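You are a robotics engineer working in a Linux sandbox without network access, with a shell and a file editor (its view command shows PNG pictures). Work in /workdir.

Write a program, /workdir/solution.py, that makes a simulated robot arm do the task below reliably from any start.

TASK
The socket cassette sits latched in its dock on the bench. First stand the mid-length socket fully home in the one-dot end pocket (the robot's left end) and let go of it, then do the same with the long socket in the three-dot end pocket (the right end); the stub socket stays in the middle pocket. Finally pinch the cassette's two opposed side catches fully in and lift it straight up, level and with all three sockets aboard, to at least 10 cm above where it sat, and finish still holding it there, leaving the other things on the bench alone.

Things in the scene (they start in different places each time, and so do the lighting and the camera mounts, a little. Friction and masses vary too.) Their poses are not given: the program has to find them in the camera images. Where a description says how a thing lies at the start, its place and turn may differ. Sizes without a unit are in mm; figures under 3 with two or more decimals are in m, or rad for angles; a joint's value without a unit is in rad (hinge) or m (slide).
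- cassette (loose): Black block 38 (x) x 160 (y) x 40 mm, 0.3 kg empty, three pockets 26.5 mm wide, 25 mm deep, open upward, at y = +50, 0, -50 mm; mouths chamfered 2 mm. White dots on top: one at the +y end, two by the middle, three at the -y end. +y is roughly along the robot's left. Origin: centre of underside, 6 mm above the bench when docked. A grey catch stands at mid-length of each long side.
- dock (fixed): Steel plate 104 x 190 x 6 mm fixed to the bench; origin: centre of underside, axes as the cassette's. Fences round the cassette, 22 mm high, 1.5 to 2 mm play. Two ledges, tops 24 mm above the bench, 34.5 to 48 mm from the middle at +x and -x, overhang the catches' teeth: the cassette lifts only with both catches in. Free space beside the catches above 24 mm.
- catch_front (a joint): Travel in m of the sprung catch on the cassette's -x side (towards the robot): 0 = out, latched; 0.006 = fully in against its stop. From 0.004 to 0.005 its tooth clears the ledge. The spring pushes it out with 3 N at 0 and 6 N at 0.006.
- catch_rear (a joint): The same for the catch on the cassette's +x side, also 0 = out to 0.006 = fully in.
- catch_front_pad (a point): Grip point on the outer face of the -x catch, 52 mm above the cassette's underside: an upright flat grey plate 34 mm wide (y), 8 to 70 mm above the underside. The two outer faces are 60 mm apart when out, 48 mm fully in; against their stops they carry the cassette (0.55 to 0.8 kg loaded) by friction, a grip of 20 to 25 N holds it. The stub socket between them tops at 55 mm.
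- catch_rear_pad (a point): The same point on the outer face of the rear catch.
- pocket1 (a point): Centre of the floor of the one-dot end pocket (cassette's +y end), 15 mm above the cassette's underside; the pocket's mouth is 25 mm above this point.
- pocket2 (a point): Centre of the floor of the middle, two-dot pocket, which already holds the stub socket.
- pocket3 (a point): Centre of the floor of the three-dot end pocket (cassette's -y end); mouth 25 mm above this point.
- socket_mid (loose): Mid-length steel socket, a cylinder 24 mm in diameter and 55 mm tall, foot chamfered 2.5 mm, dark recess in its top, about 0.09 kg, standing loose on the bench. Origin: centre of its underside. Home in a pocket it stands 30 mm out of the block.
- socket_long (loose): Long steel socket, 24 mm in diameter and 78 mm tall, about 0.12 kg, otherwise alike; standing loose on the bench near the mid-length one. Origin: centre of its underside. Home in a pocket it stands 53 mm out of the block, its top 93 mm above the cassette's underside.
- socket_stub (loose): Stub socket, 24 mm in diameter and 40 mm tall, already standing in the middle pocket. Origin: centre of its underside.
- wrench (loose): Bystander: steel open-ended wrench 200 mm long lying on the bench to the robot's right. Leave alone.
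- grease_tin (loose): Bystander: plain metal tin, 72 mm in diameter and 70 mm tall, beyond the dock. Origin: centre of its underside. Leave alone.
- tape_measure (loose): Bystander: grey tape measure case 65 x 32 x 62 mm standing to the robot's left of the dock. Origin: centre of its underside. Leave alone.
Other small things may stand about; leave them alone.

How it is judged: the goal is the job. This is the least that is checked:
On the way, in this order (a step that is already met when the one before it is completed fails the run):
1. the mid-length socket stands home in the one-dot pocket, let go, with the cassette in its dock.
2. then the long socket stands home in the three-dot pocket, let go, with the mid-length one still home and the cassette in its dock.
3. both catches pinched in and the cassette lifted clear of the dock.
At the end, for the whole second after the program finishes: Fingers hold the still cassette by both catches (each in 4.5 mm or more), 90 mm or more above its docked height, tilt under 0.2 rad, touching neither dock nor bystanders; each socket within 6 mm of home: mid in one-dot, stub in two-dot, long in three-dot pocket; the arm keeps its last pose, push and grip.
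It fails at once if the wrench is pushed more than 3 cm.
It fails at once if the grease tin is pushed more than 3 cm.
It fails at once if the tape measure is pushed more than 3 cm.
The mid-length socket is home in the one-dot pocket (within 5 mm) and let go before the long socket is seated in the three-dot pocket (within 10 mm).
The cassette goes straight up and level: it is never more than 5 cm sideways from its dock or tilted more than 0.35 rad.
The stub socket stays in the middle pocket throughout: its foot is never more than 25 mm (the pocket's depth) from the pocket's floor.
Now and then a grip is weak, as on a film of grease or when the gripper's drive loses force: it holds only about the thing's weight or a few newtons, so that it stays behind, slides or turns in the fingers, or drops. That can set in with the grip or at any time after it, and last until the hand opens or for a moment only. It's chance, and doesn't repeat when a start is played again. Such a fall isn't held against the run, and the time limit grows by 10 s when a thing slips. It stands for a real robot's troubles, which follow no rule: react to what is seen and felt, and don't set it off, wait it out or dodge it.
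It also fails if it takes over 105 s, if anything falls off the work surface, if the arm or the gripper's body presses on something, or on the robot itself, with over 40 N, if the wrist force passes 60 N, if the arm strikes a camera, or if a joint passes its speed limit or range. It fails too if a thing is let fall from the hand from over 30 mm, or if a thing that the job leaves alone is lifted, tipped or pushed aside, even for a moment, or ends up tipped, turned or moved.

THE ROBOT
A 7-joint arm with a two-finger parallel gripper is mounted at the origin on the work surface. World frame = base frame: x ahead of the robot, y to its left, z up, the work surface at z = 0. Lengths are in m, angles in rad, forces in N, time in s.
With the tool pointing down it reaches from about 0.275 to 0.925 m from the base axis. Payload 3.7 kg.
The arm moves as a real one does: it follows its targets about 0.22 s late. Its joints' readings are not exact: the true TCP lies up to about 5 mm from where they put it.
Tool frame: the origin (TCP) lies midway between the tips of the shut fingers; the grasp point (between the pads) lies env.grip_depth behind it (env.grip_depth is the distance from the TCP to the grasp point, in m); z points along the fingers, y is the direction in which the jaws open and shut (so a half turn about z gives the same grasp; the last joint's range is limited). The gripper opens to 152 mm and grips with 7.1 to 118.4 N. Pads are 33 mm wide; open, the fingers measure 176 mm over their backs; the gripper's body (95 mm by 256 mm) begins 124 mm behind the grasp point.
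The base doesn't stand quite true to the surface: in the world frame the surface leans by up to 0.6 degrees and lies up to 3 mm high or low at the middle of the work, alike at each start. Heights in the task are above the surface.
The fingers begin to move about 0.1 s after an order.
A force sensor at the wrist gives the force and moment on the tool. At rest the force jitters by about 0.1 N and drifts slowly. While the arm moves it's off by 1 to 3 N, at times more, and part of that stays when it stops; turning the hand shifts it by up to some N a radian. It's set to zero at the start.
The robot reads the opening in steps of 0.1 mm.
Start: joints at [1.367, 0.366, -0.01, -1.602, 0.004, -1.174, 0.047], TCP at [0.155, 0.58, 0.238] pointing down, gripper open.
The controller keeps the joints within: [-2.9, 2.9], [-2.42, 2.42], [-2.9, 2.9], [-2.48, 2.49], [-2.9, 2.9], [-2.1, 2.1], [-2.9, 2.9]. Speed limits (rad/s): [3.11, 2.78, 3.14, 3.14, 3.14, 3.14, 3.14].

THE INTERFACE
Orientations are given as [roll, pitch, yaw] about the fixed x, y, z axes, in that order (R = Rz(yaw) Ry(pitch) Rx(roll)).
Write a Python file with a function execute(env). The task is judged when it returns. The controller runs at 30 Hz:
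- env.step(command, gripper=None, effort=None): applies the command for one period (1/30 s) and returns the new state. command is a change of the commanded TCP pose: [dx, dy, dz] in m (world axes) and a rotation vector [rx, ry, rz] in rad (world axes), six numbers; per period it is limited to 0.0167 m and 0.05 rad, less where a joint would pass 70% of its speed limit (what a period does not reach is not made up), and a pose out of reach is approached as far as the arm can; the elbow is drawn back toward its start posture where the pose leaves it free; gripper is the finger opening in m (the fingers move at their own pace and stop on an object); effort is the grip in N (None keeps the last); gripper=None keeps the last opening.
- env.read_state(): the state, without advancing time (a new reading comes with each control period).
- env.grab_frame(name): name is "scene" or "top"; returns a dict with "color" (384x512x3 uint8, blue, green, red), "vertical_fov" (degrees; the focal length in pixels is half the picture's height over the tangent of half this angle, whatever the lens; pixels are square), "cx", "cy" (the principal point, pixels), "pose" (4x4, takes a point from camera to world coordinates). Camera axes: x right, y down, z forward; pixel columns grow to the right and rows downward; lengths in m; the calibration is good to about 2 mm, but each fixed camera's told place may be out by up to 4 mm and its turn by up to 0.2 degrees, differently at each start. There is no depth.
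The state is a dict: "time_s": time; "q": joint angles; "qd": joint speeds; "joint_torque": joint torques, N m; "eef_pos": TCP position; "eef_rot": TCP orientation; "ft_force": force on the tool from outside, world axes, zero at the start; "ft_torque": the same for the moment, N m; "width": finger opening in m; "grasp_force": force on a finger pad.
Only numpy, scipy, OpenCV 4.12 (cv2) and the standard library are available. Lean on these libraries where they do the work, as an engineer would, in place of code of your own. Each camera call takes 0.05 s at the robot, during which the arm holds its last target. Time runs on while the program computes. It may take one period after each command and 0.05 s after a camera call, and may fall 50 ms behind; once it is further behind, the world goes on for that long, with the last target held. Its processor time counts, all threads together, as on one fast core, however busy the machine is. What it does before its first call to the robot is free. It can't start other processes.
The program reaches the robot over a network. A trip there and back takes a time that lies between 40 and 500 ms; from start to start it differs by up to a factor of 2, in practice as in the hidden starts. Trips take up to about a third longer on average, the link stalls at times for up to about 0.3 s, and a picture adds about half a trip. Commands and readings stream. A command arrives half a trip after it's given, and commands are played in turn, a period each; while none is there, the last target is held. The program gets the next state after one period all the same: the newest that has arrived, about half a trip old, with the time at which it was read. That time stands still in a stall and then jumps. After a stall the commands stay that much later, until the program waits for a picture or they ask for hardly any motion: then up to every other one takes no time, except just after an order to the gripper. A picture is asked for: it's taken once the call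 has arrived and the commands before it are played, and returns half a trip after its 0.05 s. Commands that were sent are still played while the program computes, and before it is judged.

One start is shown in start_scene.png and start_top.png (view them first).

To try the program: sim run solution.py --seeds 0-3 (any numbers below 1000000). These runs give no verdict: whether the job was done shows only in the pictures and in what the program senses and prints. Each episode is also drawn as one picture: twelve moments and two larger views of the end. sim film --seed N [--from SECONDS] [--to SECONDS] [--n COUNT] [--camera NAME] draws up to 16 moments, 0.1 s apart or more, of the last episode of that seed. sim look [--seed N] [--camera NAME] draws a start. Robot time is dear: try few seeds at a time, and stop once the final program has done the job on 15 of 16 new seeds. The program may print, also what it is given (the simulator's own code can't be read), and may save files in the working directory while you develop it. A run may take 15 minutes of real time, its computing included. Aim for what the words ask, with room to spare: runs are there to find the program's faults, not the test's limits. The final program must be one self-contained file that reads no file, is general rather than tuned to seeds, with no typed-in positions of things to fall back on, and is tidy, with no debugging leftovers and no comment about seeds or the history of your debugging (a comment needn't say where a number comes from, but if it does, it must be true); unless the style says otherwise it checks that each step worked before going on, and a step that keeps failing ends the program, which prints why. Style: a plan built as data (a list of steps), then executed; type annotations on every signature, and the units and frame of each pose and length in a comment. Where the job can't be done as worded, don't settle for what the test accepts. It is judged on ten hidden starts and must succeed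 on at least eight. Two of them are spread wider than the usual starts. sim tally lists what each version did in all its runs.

View /workdir/start_scene.png

View /workdir/start_top.png

```bash
cd /workdir; ls -la; sim --help; sim run --help; sim film --help; sim look --help; nproc; python3 -V
```

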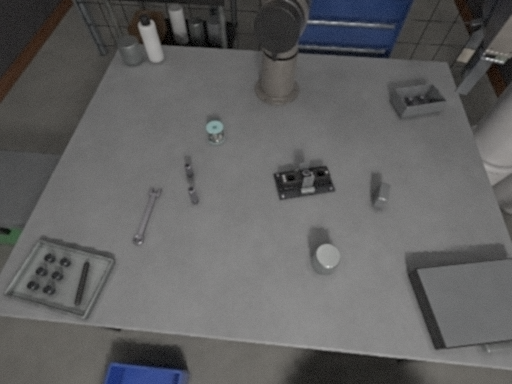

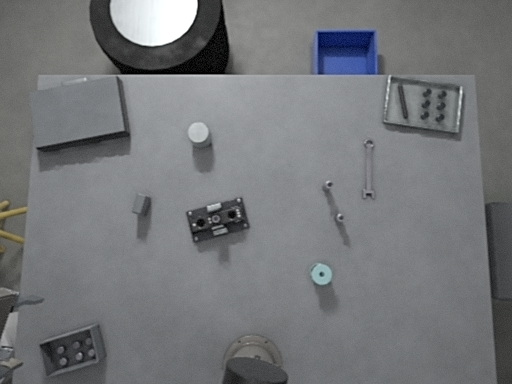

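```text
total 512
drwxr-xr-x  3 agent agent   4096 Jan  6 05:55 .
drwxr-xr-x 23 root  root    4096 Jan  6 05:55 ..
drwxr-xr-x  2 agent agent   4096 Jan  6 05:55 pics
-rw-r--r--  1 agent agent 253929 Jan  1  1970 start_scene.png
-rw-r--r--  1 agent agent 254248 Jan  1  1970 start_top.png
usage: sim [-h] {run,look,film,tally} ...

positional arguments:
  {run,look,film,tally}

options:
  -h, --help            show this help message and exit
usage: sim run [-h] [--seeds SEEDS] [--film] program

positional arguments:
  program

options:
  -h, --help     show this help message and exit
  --seeds SEEDS
  --film
usage: sim film [-h] [--seed SEED] [--from START] [--to STOP] [--n N]
                [--camera CAMERA]

options:
  -h, --help       show this help message and exit
  --seed SEED
  --from START
  --to STOP
  --n N
  --camera CAMERA
usage: sim look [-h] [--seed SEED] [--camera CAMERA]

options:
  -h, --help       show this help message and exit
  --seed SEED
  --camera CAMERA
4
Python 3.13.15
```

```bash
cd /workdir; mkdir -p data; cat > cap.py <<'E'
import numpy as np, pickle, time, os
def execute(env):
    s=env.read_state(); print(s, env.grip_depth)
    fr={}
    for n in ("scene","top"):
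        fr[n]=[env.grab_frame(n) for _ in range(4)]
        f=fr[n][0]; print(n,{k:v for k,v in f.items() if k!='color'}, env.read_state()['time_s'])
    k=len(os.listdir('/workdir/data'))
    pickle.dump(fr,open(f'/workdir/data/c{k}.pkl','wb'))
E
sim run cap.py --seeds 0-1; ls data pics
```

```text
seed 0: ran (3.61 s)
  peaks (forces smoothed over 0.04 s; joint_speed as a share of its limit): {'wrist_N': 0.03, 'joint_speed': 0.0}
  printed:
    {'time_s': 0.0, 'q': array([ 1.36680059,  0.3668501 , -0.00999753, -1.60257604,  0.00403318,
           -1.17370782,  0.04680739]), 'qd': array([-0.00040098, -0.0005499 , -0.00064285, -0.00024793,  0.00034221,
            0.00122681,  0.00021095]), 'joint_torque': array([-1.74636594e-01, -4.92447784e+01, -2.40620245e+00,  2.87516278e+01,
           -1.16701740e+00, -2.05224276e-02,  6.01315597e-03]), 'eef_pos': array([0.15507027, 0.57908933, 0.23776397]), 'eef_rot': array([-3.14153285e+00,  1.52635043e-03,  1.30909557e+00]), 'ft_force': array([0., 0., 0.]), 'ft_torque': array([-0.00277708, -0.00179632, -0.00417716]), 'grasp_force': 0.0, 'width': 0.15249000000000001} 0.0115
    scene {'vertical_fov': 65.15468775910686, 'cx': 254.11531808373567, 'cy': 191.81353819586238, 'pose': array([[-0.01024155,  0.86385138, -0.50364263,  1.03280714],
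           [ 0.999941  ,  0.00702417, -0.00828584, -0.02793195],
           [-0.00362007, -0.50369778, -0.86387235,  0.87696177],
           [ 0.        ,  0.        ,  0.        ,  1.        ]])} 1.1083
    top {'vertical_fov': 53.1976838281606, 'cx': 256.0732133238339, 'cy': 189.509368687967, 'pose': array([[ 0.01244835, -0.99115774,  0.13210367,  0.40014219],
           [-0.99988447, -0.0134913 , -0.00700281, -0.0231804 ],
           [ 0.00872314, -0.13200123, -0.99121117,  1.26501834],
           [ 0.        ,  0.        ,  0.        ,  1.        ]])} 2.2333
seed 1: ran (4.58 s)
  peaks (forces smoothed over 0.04 s; joint_speed as a share of its limit): {'wrist_N': 0.03, 'joint_speed': 0.0}
  printed:
    {'time_s': 0.0, 'q': array([ 1.36680552,  0.36685462, -0.01000439, -1.60258094,  0.00403458,
           -1.1736948 ,  0.04679765]), 'qd': array([-0.00030072, -0.00029528,  0.00066523,  0.0003452 ,  0.00042828,
            0.00070638,  0.00040737]), 'joint_torque': array([-1.73764369e-01, -4.92382882e+01, -2.40308238e+00,  2.87593536e+01,
           -1.16123603e+00, -1.80297422e-02,  5.91153714e-03]), 'eef_pos': array([0.15507114, 0.57909074, 0.23775953]), 'eef_rot': array([-3.14153390e+00,  1.52265864e-03,  1.30910325e+00]), 'ft_force': array([0., 0., 0.]), 'ft_torque': array([ 0.00412207, -0.0094311 ,  0.00279029]), 'grasp_force': 0.0, 'width': 0.15249000000000001} 0.0115
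    scene {'vertical_fov': 65.15468775910686, 'cx': 254.11531808373567, 'cy': 191.81353819586238, 'pose': array([[-0.03455835,  0.88360648, -0.46695321,  1.01610019],
           [ 0.99924516,  0.02225428, -0.03184097, -0.00774867],
           [-0.01774318, -0.46770111, -0.88370858,  0.87919874],
           [ 0.        ,  0.        ,  0.        ,  1.        ]])} 1.4667
    top {'vertical_fov': 53.1976838281606, 'cx': 256.0732133238339, 'cy': 189.509368687967, 'pose': array([[ 0.01423427, -0.99058139,  0.13618333,  0.4019215 ],
           [-0.9993048 , -0.0187867 , -0.03220204, -0.00339989],
           [ 0.03445718, -0.13563028, -0.99016015,  1.2483203 ],
           [ 0.        ,  0.        ,  0.        ,  1.        ]])} 3.1583
2 run
data:
c0.pkl
c1.pkl

pics:
```

```bash
cd /workdir; sed -i 's/print(s, env.grip_depth)/pass/; s/; print(n,{.*$//' cap.py; sim run cap.py --seeds 2-11 | grep seed; ls data pics; cat > v.py <<'E'
import pickle,numpy as np,cv2
def proj(f,p):
    T=np.linalg.inv(f['pose']);c=T[:3,:3]@p+T[:3,3];F=192/np.tan(np.radians(f['vertical_fov'])/2)
    return c[:2]/c[2]*F+[f['cx'],f['cy']]
for n in('top','scene'):
    ims=[]
    for k in range(12):
        fr=pickle.load(open(f'data/c{k}.pkl','rb'))[n]
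        ims.append(fr[0]['color'])
        if k==0: print(np.std([f['color'].astype(float) for f in fr],axis=0,ddof=1).mean())
    cv2.imwrite(f'all_{n}.png',np.vstack([np.hstack(ims[i*3:i*3+3]) for i in range(4)]))
fr=pickle.load(open(f'data/c0.pkl','rb'))
a=np.mean([f['color'] for f in fr['top']],0)[160:280,170:390]
b=np.mean([f['color'] for f in fr['scene']],0)[115:235,150:370]
cv2.imwrite('z.png',cv2.resize(np.vstack([a,b]),None,fx=6,fy=6,interpolation=cv2.INTER_CUBIC)*1.3)
E
python3 v.py
```

View /workdir/all_top.png

View /workdir/all_scene.png

View /workdir/z.png

```text
seed 2: ran (4.43 s)
seed 3: ran (4.26 s)
seed 4: ran (4.26 s)
seed 5: ran (4.18 s)
seed 6: ran (3.98 s)
seed 7: ran (4.19 s)
seed 8: ran (3.61 s)
seed 9: ran (3.85 s)
seed 10: ran (4.23 s)
seed 11: ran (3.51 s)
data:
c0.pkl
c1.pkl
c10.pkl
c11.pkl
c2.pkl
c3.pkl
c4.pkl
c5.pkl
c6.pkl
c7.pkl
c8.pkl
c9.pkl

pics:
2.2103644792332764
2.0607135864661226
[ WARN:0@0.513] global loadsave.cpp:1063 imwrite_ Unsupported depth image for selected encoder is fallbacked to CV_8U.
```

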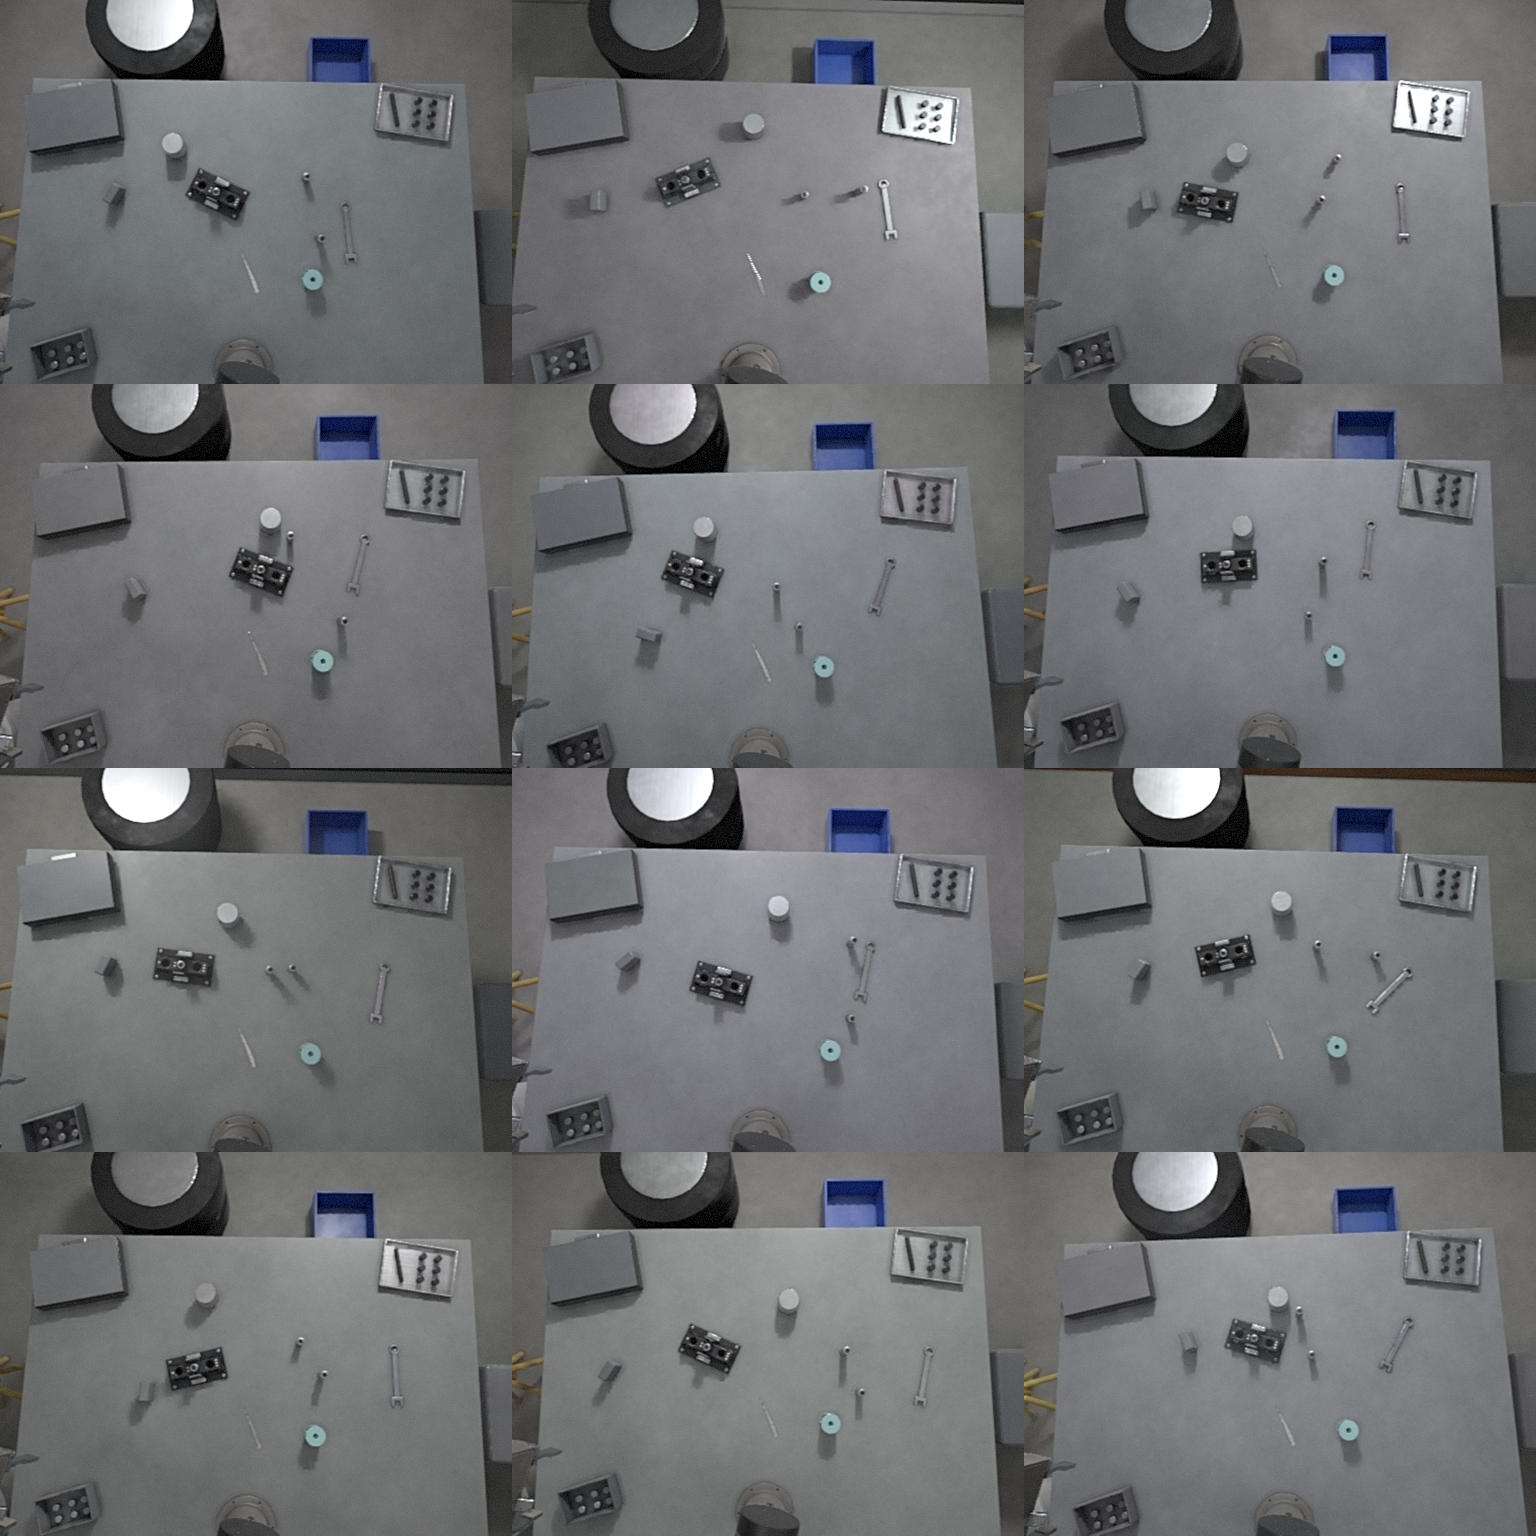

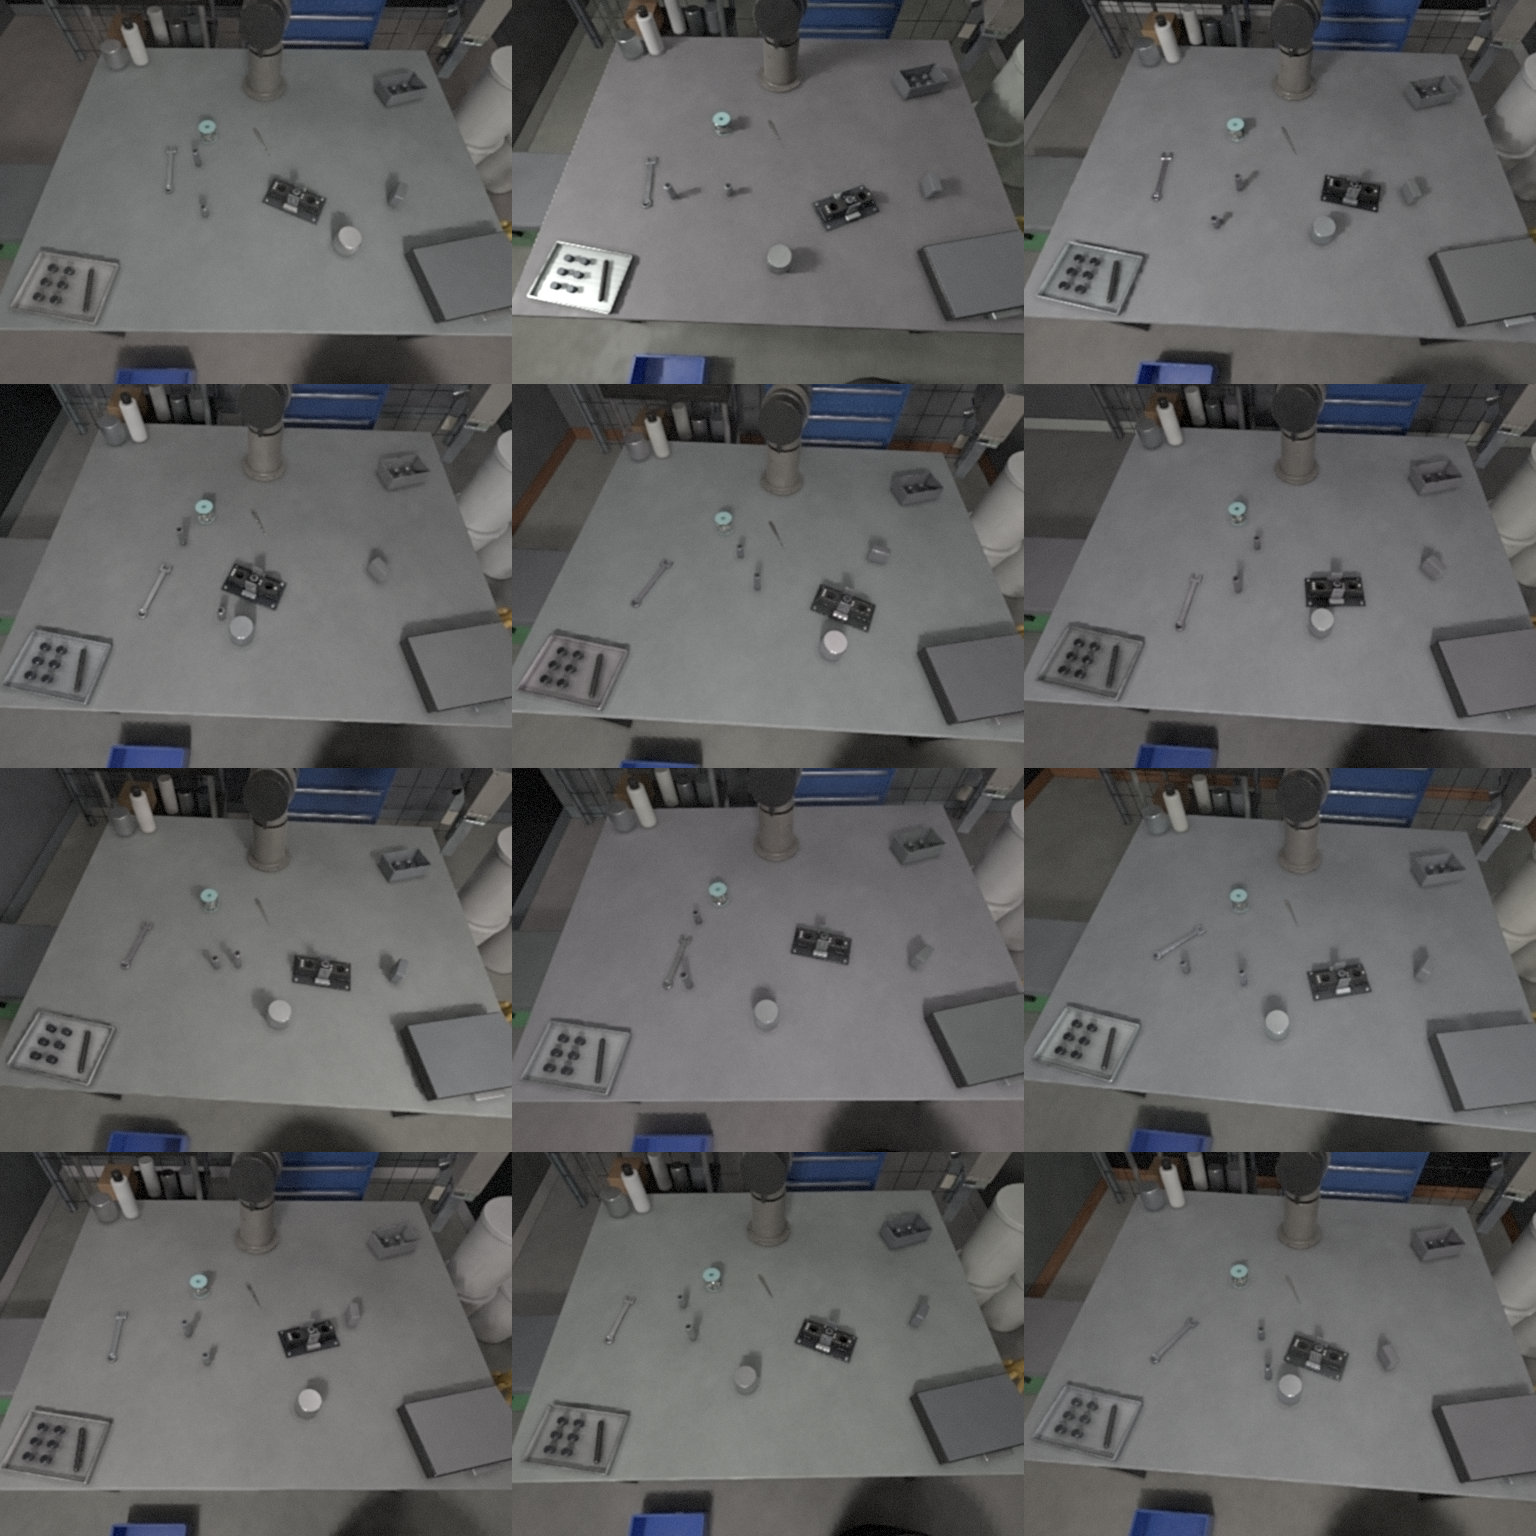

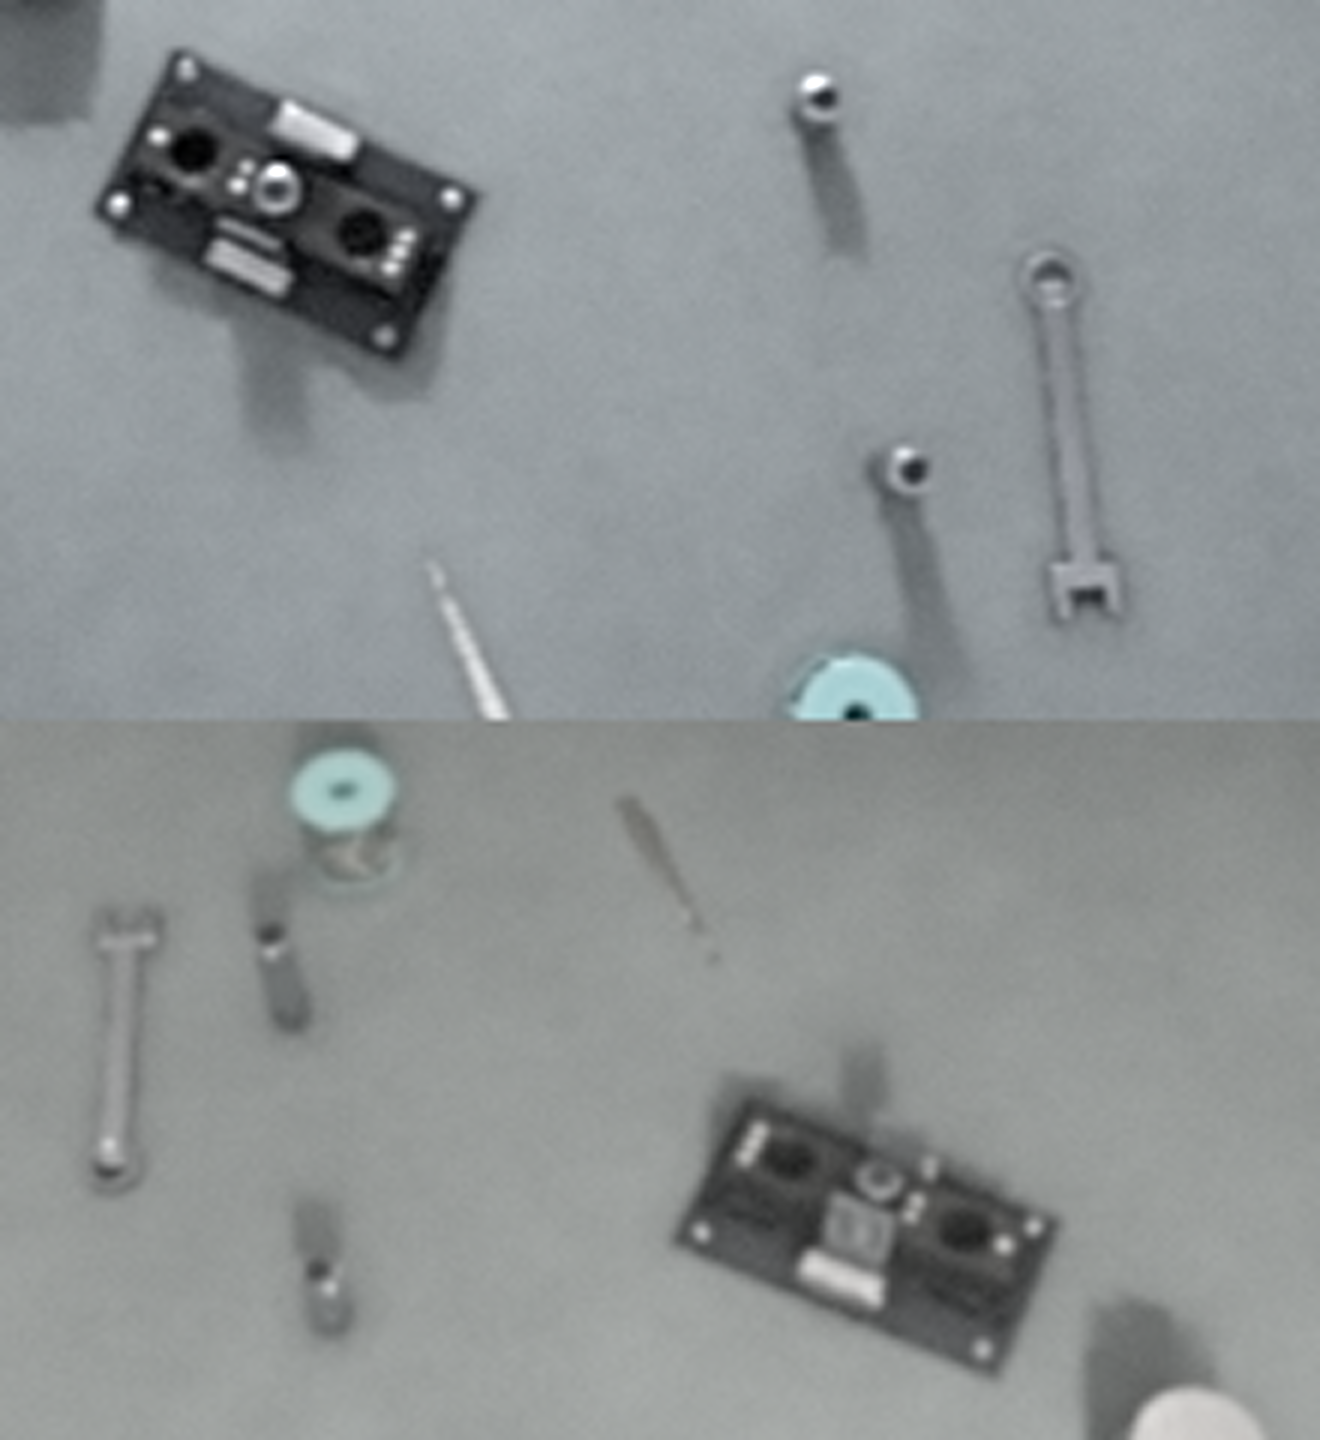

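```bash
cd /workdir; cat > v2.py <<'E'
import pickle,numpy as np,cv2
from scipy import ndimage as ni
def load(k):
    fr=pickle.load(open(f'data/c{k}.pkl','rb'));o={}
    for n in fr:
        f=dict(fr[n][0]);f['g']=np.mean([x['color'] for x in fr[n][:2]],axis=(0,3)).astype(np.float32);o[n]=f
    return o
def proj(f,p):
    T=np.linalg.inv(f['pose']);c=p@T[:3,:3].T+T[:3,3];F=192/np.tan(np.radians(f['vertical_fov'])/2)
    return c[...,:2]/c[...,2:]*F+[f['cx'],f['cy']]
def rect(f,x,y,yaw,z,hx,hy,r):
    u,v=np.meshgrid(np.arange(-hx,hx+r/2,r),np.arange(-hy,hy+r/2,r),indexing='ij')
    c,s=np.cos(yaw),np.sin(yaw)
    P=np.stack([x+c*u-s*v,y+s*u+c*v,z+0*u],-1);m=proj(f,P).astype(np.float32)
    return cv2.remap(f['g'],m[...,0],m[...,1],cv2.INTER_CUBIC)
if __name__=='__main__':
  rows=[]
  for k in range(12):
    F=load(k);f=F['top']
    im=rect(f,.55,0,0,.006,.25,.45,.002)
    m=(im<.62*np.median(im)).astype(np.uint8);m=cv2.morphologyEx(m,cv2.MORPH_CLOSE,np.ones((7,7)));m=cv2.morphologyEx(m,cv2.MORPH_OPEN,np.ones((15,15)))
    cs=cv2.findContours(m,0,2)[0];c=max(cs,key=cv2.contourArea);(a,b),(w,h),t=cv2.minAreaRect(c)
    if w<h:t-=90
    x,y,yaw=.3+b*.002,-.45+a*.002,-np.radians(t);print(k,x,y,yaw,w,h)
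    rows.append(np.hstack([rect(F[n],x,y,yaw,.046,.075,.11,.0005) for n in('top','scene')]))
  cv2.imwrite('z.png',np.clip(np.hstack([np.vstack(rows[:5]),np.vstack(rows[5:10])])*1.4,0,255).astype(np.uint8))
E
python3 v2.py
```

View /workdir/z.png

```text
0 0.5452611389160156 0.09629699707031253 -0.42976222801032965 97.23206329345703 57.460472106933594
1 0.5889349060058593 0.2264437866210937 0.3906070355044124 52.05393981933594 101.3338394165039
2 0.5163209838867188 0.2039370727539062 -0.19362199783993017 97.70806121826172 57.51268005371094
3 0.5633000183105469 -0.019099975585937512 -0.3217505061777093 94.86833953857422 59.13459396362305
4 0.5847113342285156 0.2126495361328125 -0.36717381449377795 94.05252075195312 59.87771224975586
5 0.5643658447265625 0.13670727539062505 0.11065713961193693 59.41216278076172 94.75025177001953
6 0.54662451171875 0.19126306152343747 -0.10409993766545746 95.40608215332031 53.158424377441406
7 0.47983610534667964 0.1394339599609375 -0.24958692998837306 94.67841339111328 54.20781326293945
8 0.5639303283691406 0.15342187499999999 0.25436796993533783 58.127418518066406 94.1110610961914
9 0.48482351684570313 0.17770593261718753 0.24497859603809996 57.48093795776367 97.49932098388672
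10 0.5165542907714844 0.1871422119140625 -0.42366891543622837 94.28667449951172 57.84107208251953
11 0.5741594848632812 0.07867608642578122 -0.2724631675017743 94.45568084716797 55.067283630371094
```

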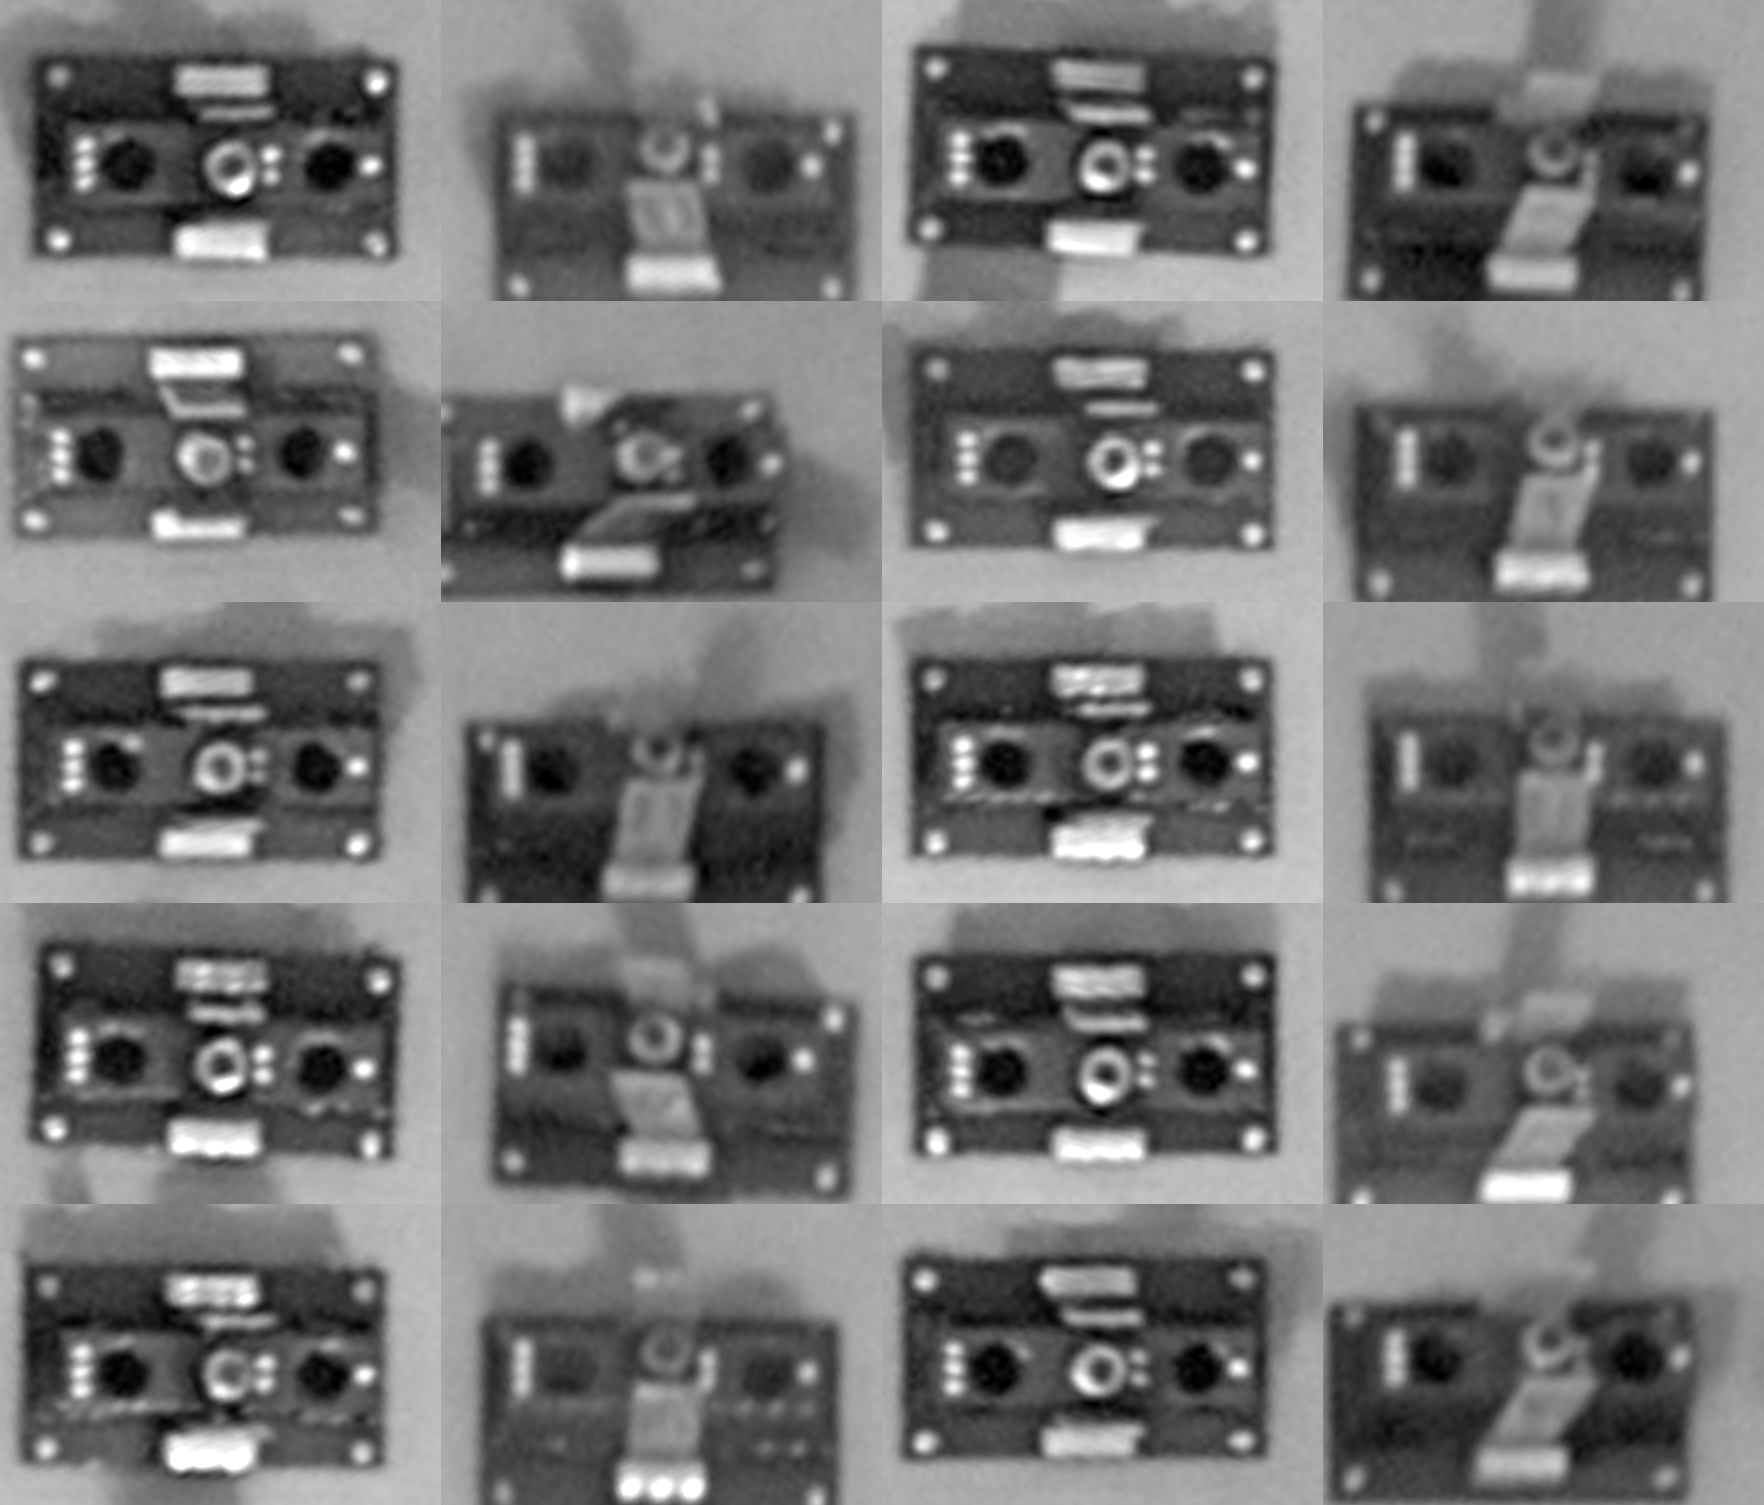

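```bash
cd /workdir; cat > v3.py <<'E'
from v2 import *
import time
from scipy.optimize import least_squares
from scipy.special import ndtr
DOTS=np.array([[0,.071],[-.0095,-.071],[0,-.071],[.0095,-.071]])
def disc(u,v,c,r,s): return ndtr((r-np.hypot(u-c[0],v-c[1]))/s)
def layers(u,v,s):
    dots=sum(np.exp(-((u-a)**2+(v-b)**2)/(2*(s*s+.0018**2))) for a,b in DOTS)
    return dots,disc(u,v,(0,.05),.0133,s)+disc(u,v,(0,-.05),.0133,s)
def grid(hx,hy,r): return np.meshgrid(np.arange(-hx,hx+r/2,r),np.arange(-hy,hy+r/2,r),indexing='ij')
def coarse(f):
    r=.002;u,v=grid(.018,.08,r);d,p=layers(u,v,.0025)
    T=(d*1.2-.4*p+.7*(disc(u,v,(0,0),.012,.002)-.7*disc(u,v,(0,0),.005,.002))).astype(np.float32)
    best=[]
    for yaw in np.radians(np.arange(-60,61,3)):
        im=rect(f,.55,.05,yaw,.046,.4,.5,r)
        s=cv2.matchTemplate(im,T,cv2.TM_CCOEFF_NORMED);i,j=np.unravel_index(s.argmax(),s.shape)
        a,b=i*r-.4+.018,j*r-.5+.08;c,sn=np.cos(yaw),np.sin(yaw)
        best.append((s.max(),.55+c*a-sn*b,.05+sn*a+c*b,yaw))
    return max(best)
def fine(f,p0):
    u,v=grid(.016,.079,.001);m=np.abs(v)>.032;d,p=layers(u,v,.0023)
    A=np.stack([d[m]*(v[m]>0),d[m]*(v[m]<0),p[m],1.*(v[m]>0),1.*(v[m]<0)],1);Q=np.linalg.qr(A)[0]
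    def res(p):
        c,s=np.cos(p[2]),np.sin(p[2])
        P=np.stack([p[0]+c*u[m]-s*v[m],p[1]+s*u[m]+c*v[m],.046+0*u[m]],-1);px=proj(f,P)
        g=ni.map_coordinates(f['g'],[px[:,1],px[:,0]],order=1);g=g-g.mean();g/=np.linalg.norm(g)
        return g-Q@(Q.T@g)
    r=least_squares(res,p0,x_scale=[.001,.001,.015],diff_step=None,max_nfev=30)
    return r.x,1-2*r.cost
if __name__=='__main__':
  rows=[];av={'top':0,'scene':0}
  for k in range(12):
    F=load(k);t=time.time();c=coarse(F['top']);a,qa=fine(F['top'],c[1:]);b,qb=fine(F['scene'],a)
    print(k,np.round(c,3),np.round(a,4),np.round((b-a)*1000,1),round(qa,2),round(qb,2),time.time()-t)
    av['top']+=rect(F['top'],*a,.046,.075,.11,.00025)/12;av['scene']+=rect(F['scene'],*b,.046,.075,.11,.00025)/12
    f=F['top'];r=.0015;im=rect(f,.55,-.15,0,.066,.25,.3,r);u,v=grid(.0135,.0135,r)
    T=(disc(u,v,(0,0),.012,.002)-1.6*disc(u,v,(0,0),.0055,.002)).astype(np.float32);T-=T.mean()
    s=cv2.filter2D(np.log(im+10),-1,T);pk=np.argwhere(s==ni.maximum_filter(s,15));pk=sorted(pk,key=lambda p:-s[tuple(p)])
    P=[(.3+i*r,-.45+j*r,s[i,j]) for i,j in pk];P=[p for p in P if np.hypot(p[0]-a[0],p[1]-a[1])>.1 and p[0]<.72 and np.hypot(p[0]-.27,p[1]+.19)>.05][:3]
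    print('   ',np.round(P,3).tolist())
    rows.append(np.hstack([rect(F[n],p[0],p[1],0,.066,.05,.035,.0005) for p in P for n in('top','scene')]))
  cv2.imwrite('z.png',np.clip(np.hstack([np.vstack(rows[:6]),np.vstack(rows[6:])])*1.3,0,255).astype(np.uint8))
  cv2.imwrite('z2.png',np.clip(np.hstack(list(av.values()))*1.3,0,255).astype(np.uint8))
E
python3 v3.py
```

View /workdir/z.png

View /workdir/z2.png

```text
0 [ 0.754  0.555  0.096 -0.419] [ 0.554   0.0965 -0.4404] [-0.4 -0.4  1.3] 0.91 0.92 1.75123929977417
    [[0.606, -0.192, 27.637], [0.411, -0.237, 24.62], [0.549, -0.006, 14.507]]
1 [0.871 0.593 0.218 0.419] [0.5937 0.2183 0.4056] [ 7.4 -4.  -2.1] 0.95 0.93 1.1926305294036865
    [[0.594, -0.405, 26.048], [0.554, -0.155, 19.54], [0.573, -0.342, 14.307]]
2 [ 0.816  0.523  0.201 -0.209] [ 0.5232  0.1996 -0.1945] [ 1.1 -1.3 -3. ] 0.9 0.92 0.8362133502960205
    [[0.524, -0.172, 27.812], [0.566, -0.426, 24.732], [0.657, -0.226, 19.852]]
3 [ 0.759  0.568 -0.021 -0.367] [ 0.5686 -0.0207 -0.3678] [-5.2  1.1 -4. ] 0.91 0.91 0.9206182956695557
    [[0.406, -0.277, 30.353], [0.674, -0.114, 28.212], [0.668, -0.347, 15.022]]
4 [ 0.765  0.595  0.211 -0.367] [ 0.5947  0.2103 -0.3822] [-1.6  1.  -1.4] 0.9 0.92 0.8910820484161377
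    [[0.538, -0.068, 19.917], [0.41, -0.135, 17.958], [0.61, -0.432, 13.499]]
5 [0.779 0.571 0.137 0.052] [0.5718 0.1372 0.0738] [ 1.5  2.  -1.9] 0.91 0.89 1.2055995464324951
    [[0.585, -0.176, 25.624], [0.71, -0.326, 23.115], [0.41, -0.129, 19.962]]
6 [ 0.751  0.551  0.195 -0.105] [ 0.5514  0.1947 -0.113 ] [ 0.4 -1.  -5.1] 0.93 0.94 0.9582860469818115
    [[0.548, -0.155, 22.48], [0.54, -0.084, 21.912], [0.578, 0.093, 10.943]]
7 [ 0.773  0.485  0.14  -0.262] [ 0.4859  0.1394 -0.248 ] [ 0.3  2.8 -7.6] 0.92 0.93 0.9071967601776123
    [[0.629, -0.284, 23.567], [0.384, -0.276, 23.067], [0.501, 0.037, 12.745]]
8 [0.801 0.573 0.156 0.262] [0.573  0.156  0.2596] [ 7.7 -0.2 -6.1] 0.92 0.92 0.9968557357788086
    [[0.607, -0.15, 31.738], [0.576, -0.34, 28.663], [0.528, -0.44, 16.453]]
9 [0.833 0.493 0.178 0.262] [0.4927 0.1762 0.2481] [-4.9 -1.1 -0.3] 0.93 0.91 1.0388762950897217
    [[0.477, -0.232, 30.432], [0.58, -0.159, 29.049], [0.564, -0.45, 18.646]]
10 [ 0.786  0.525  0.186 -0.419] [ 0.5247  0.1844 -0.4289] [ 4.5 -4.1  1.8] 0.89 0.92 1.3404431343078613
    [[0.51, -0.264, 25.529], [0.376, -0.308, 25.269], [0.442, 0.117, 15.167]]
11 [ 0.784  0.58   0.078 -0.314] [ 0.579   0.0786 -0.3162] [ 5.3  1.2 -7.3] 0.94 0.93 1.2240362167358398
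    [[0.519, -0.103, 18.481], [0.663, -0.069, 18.101], [0.619, -0.414, 9.525]]
```

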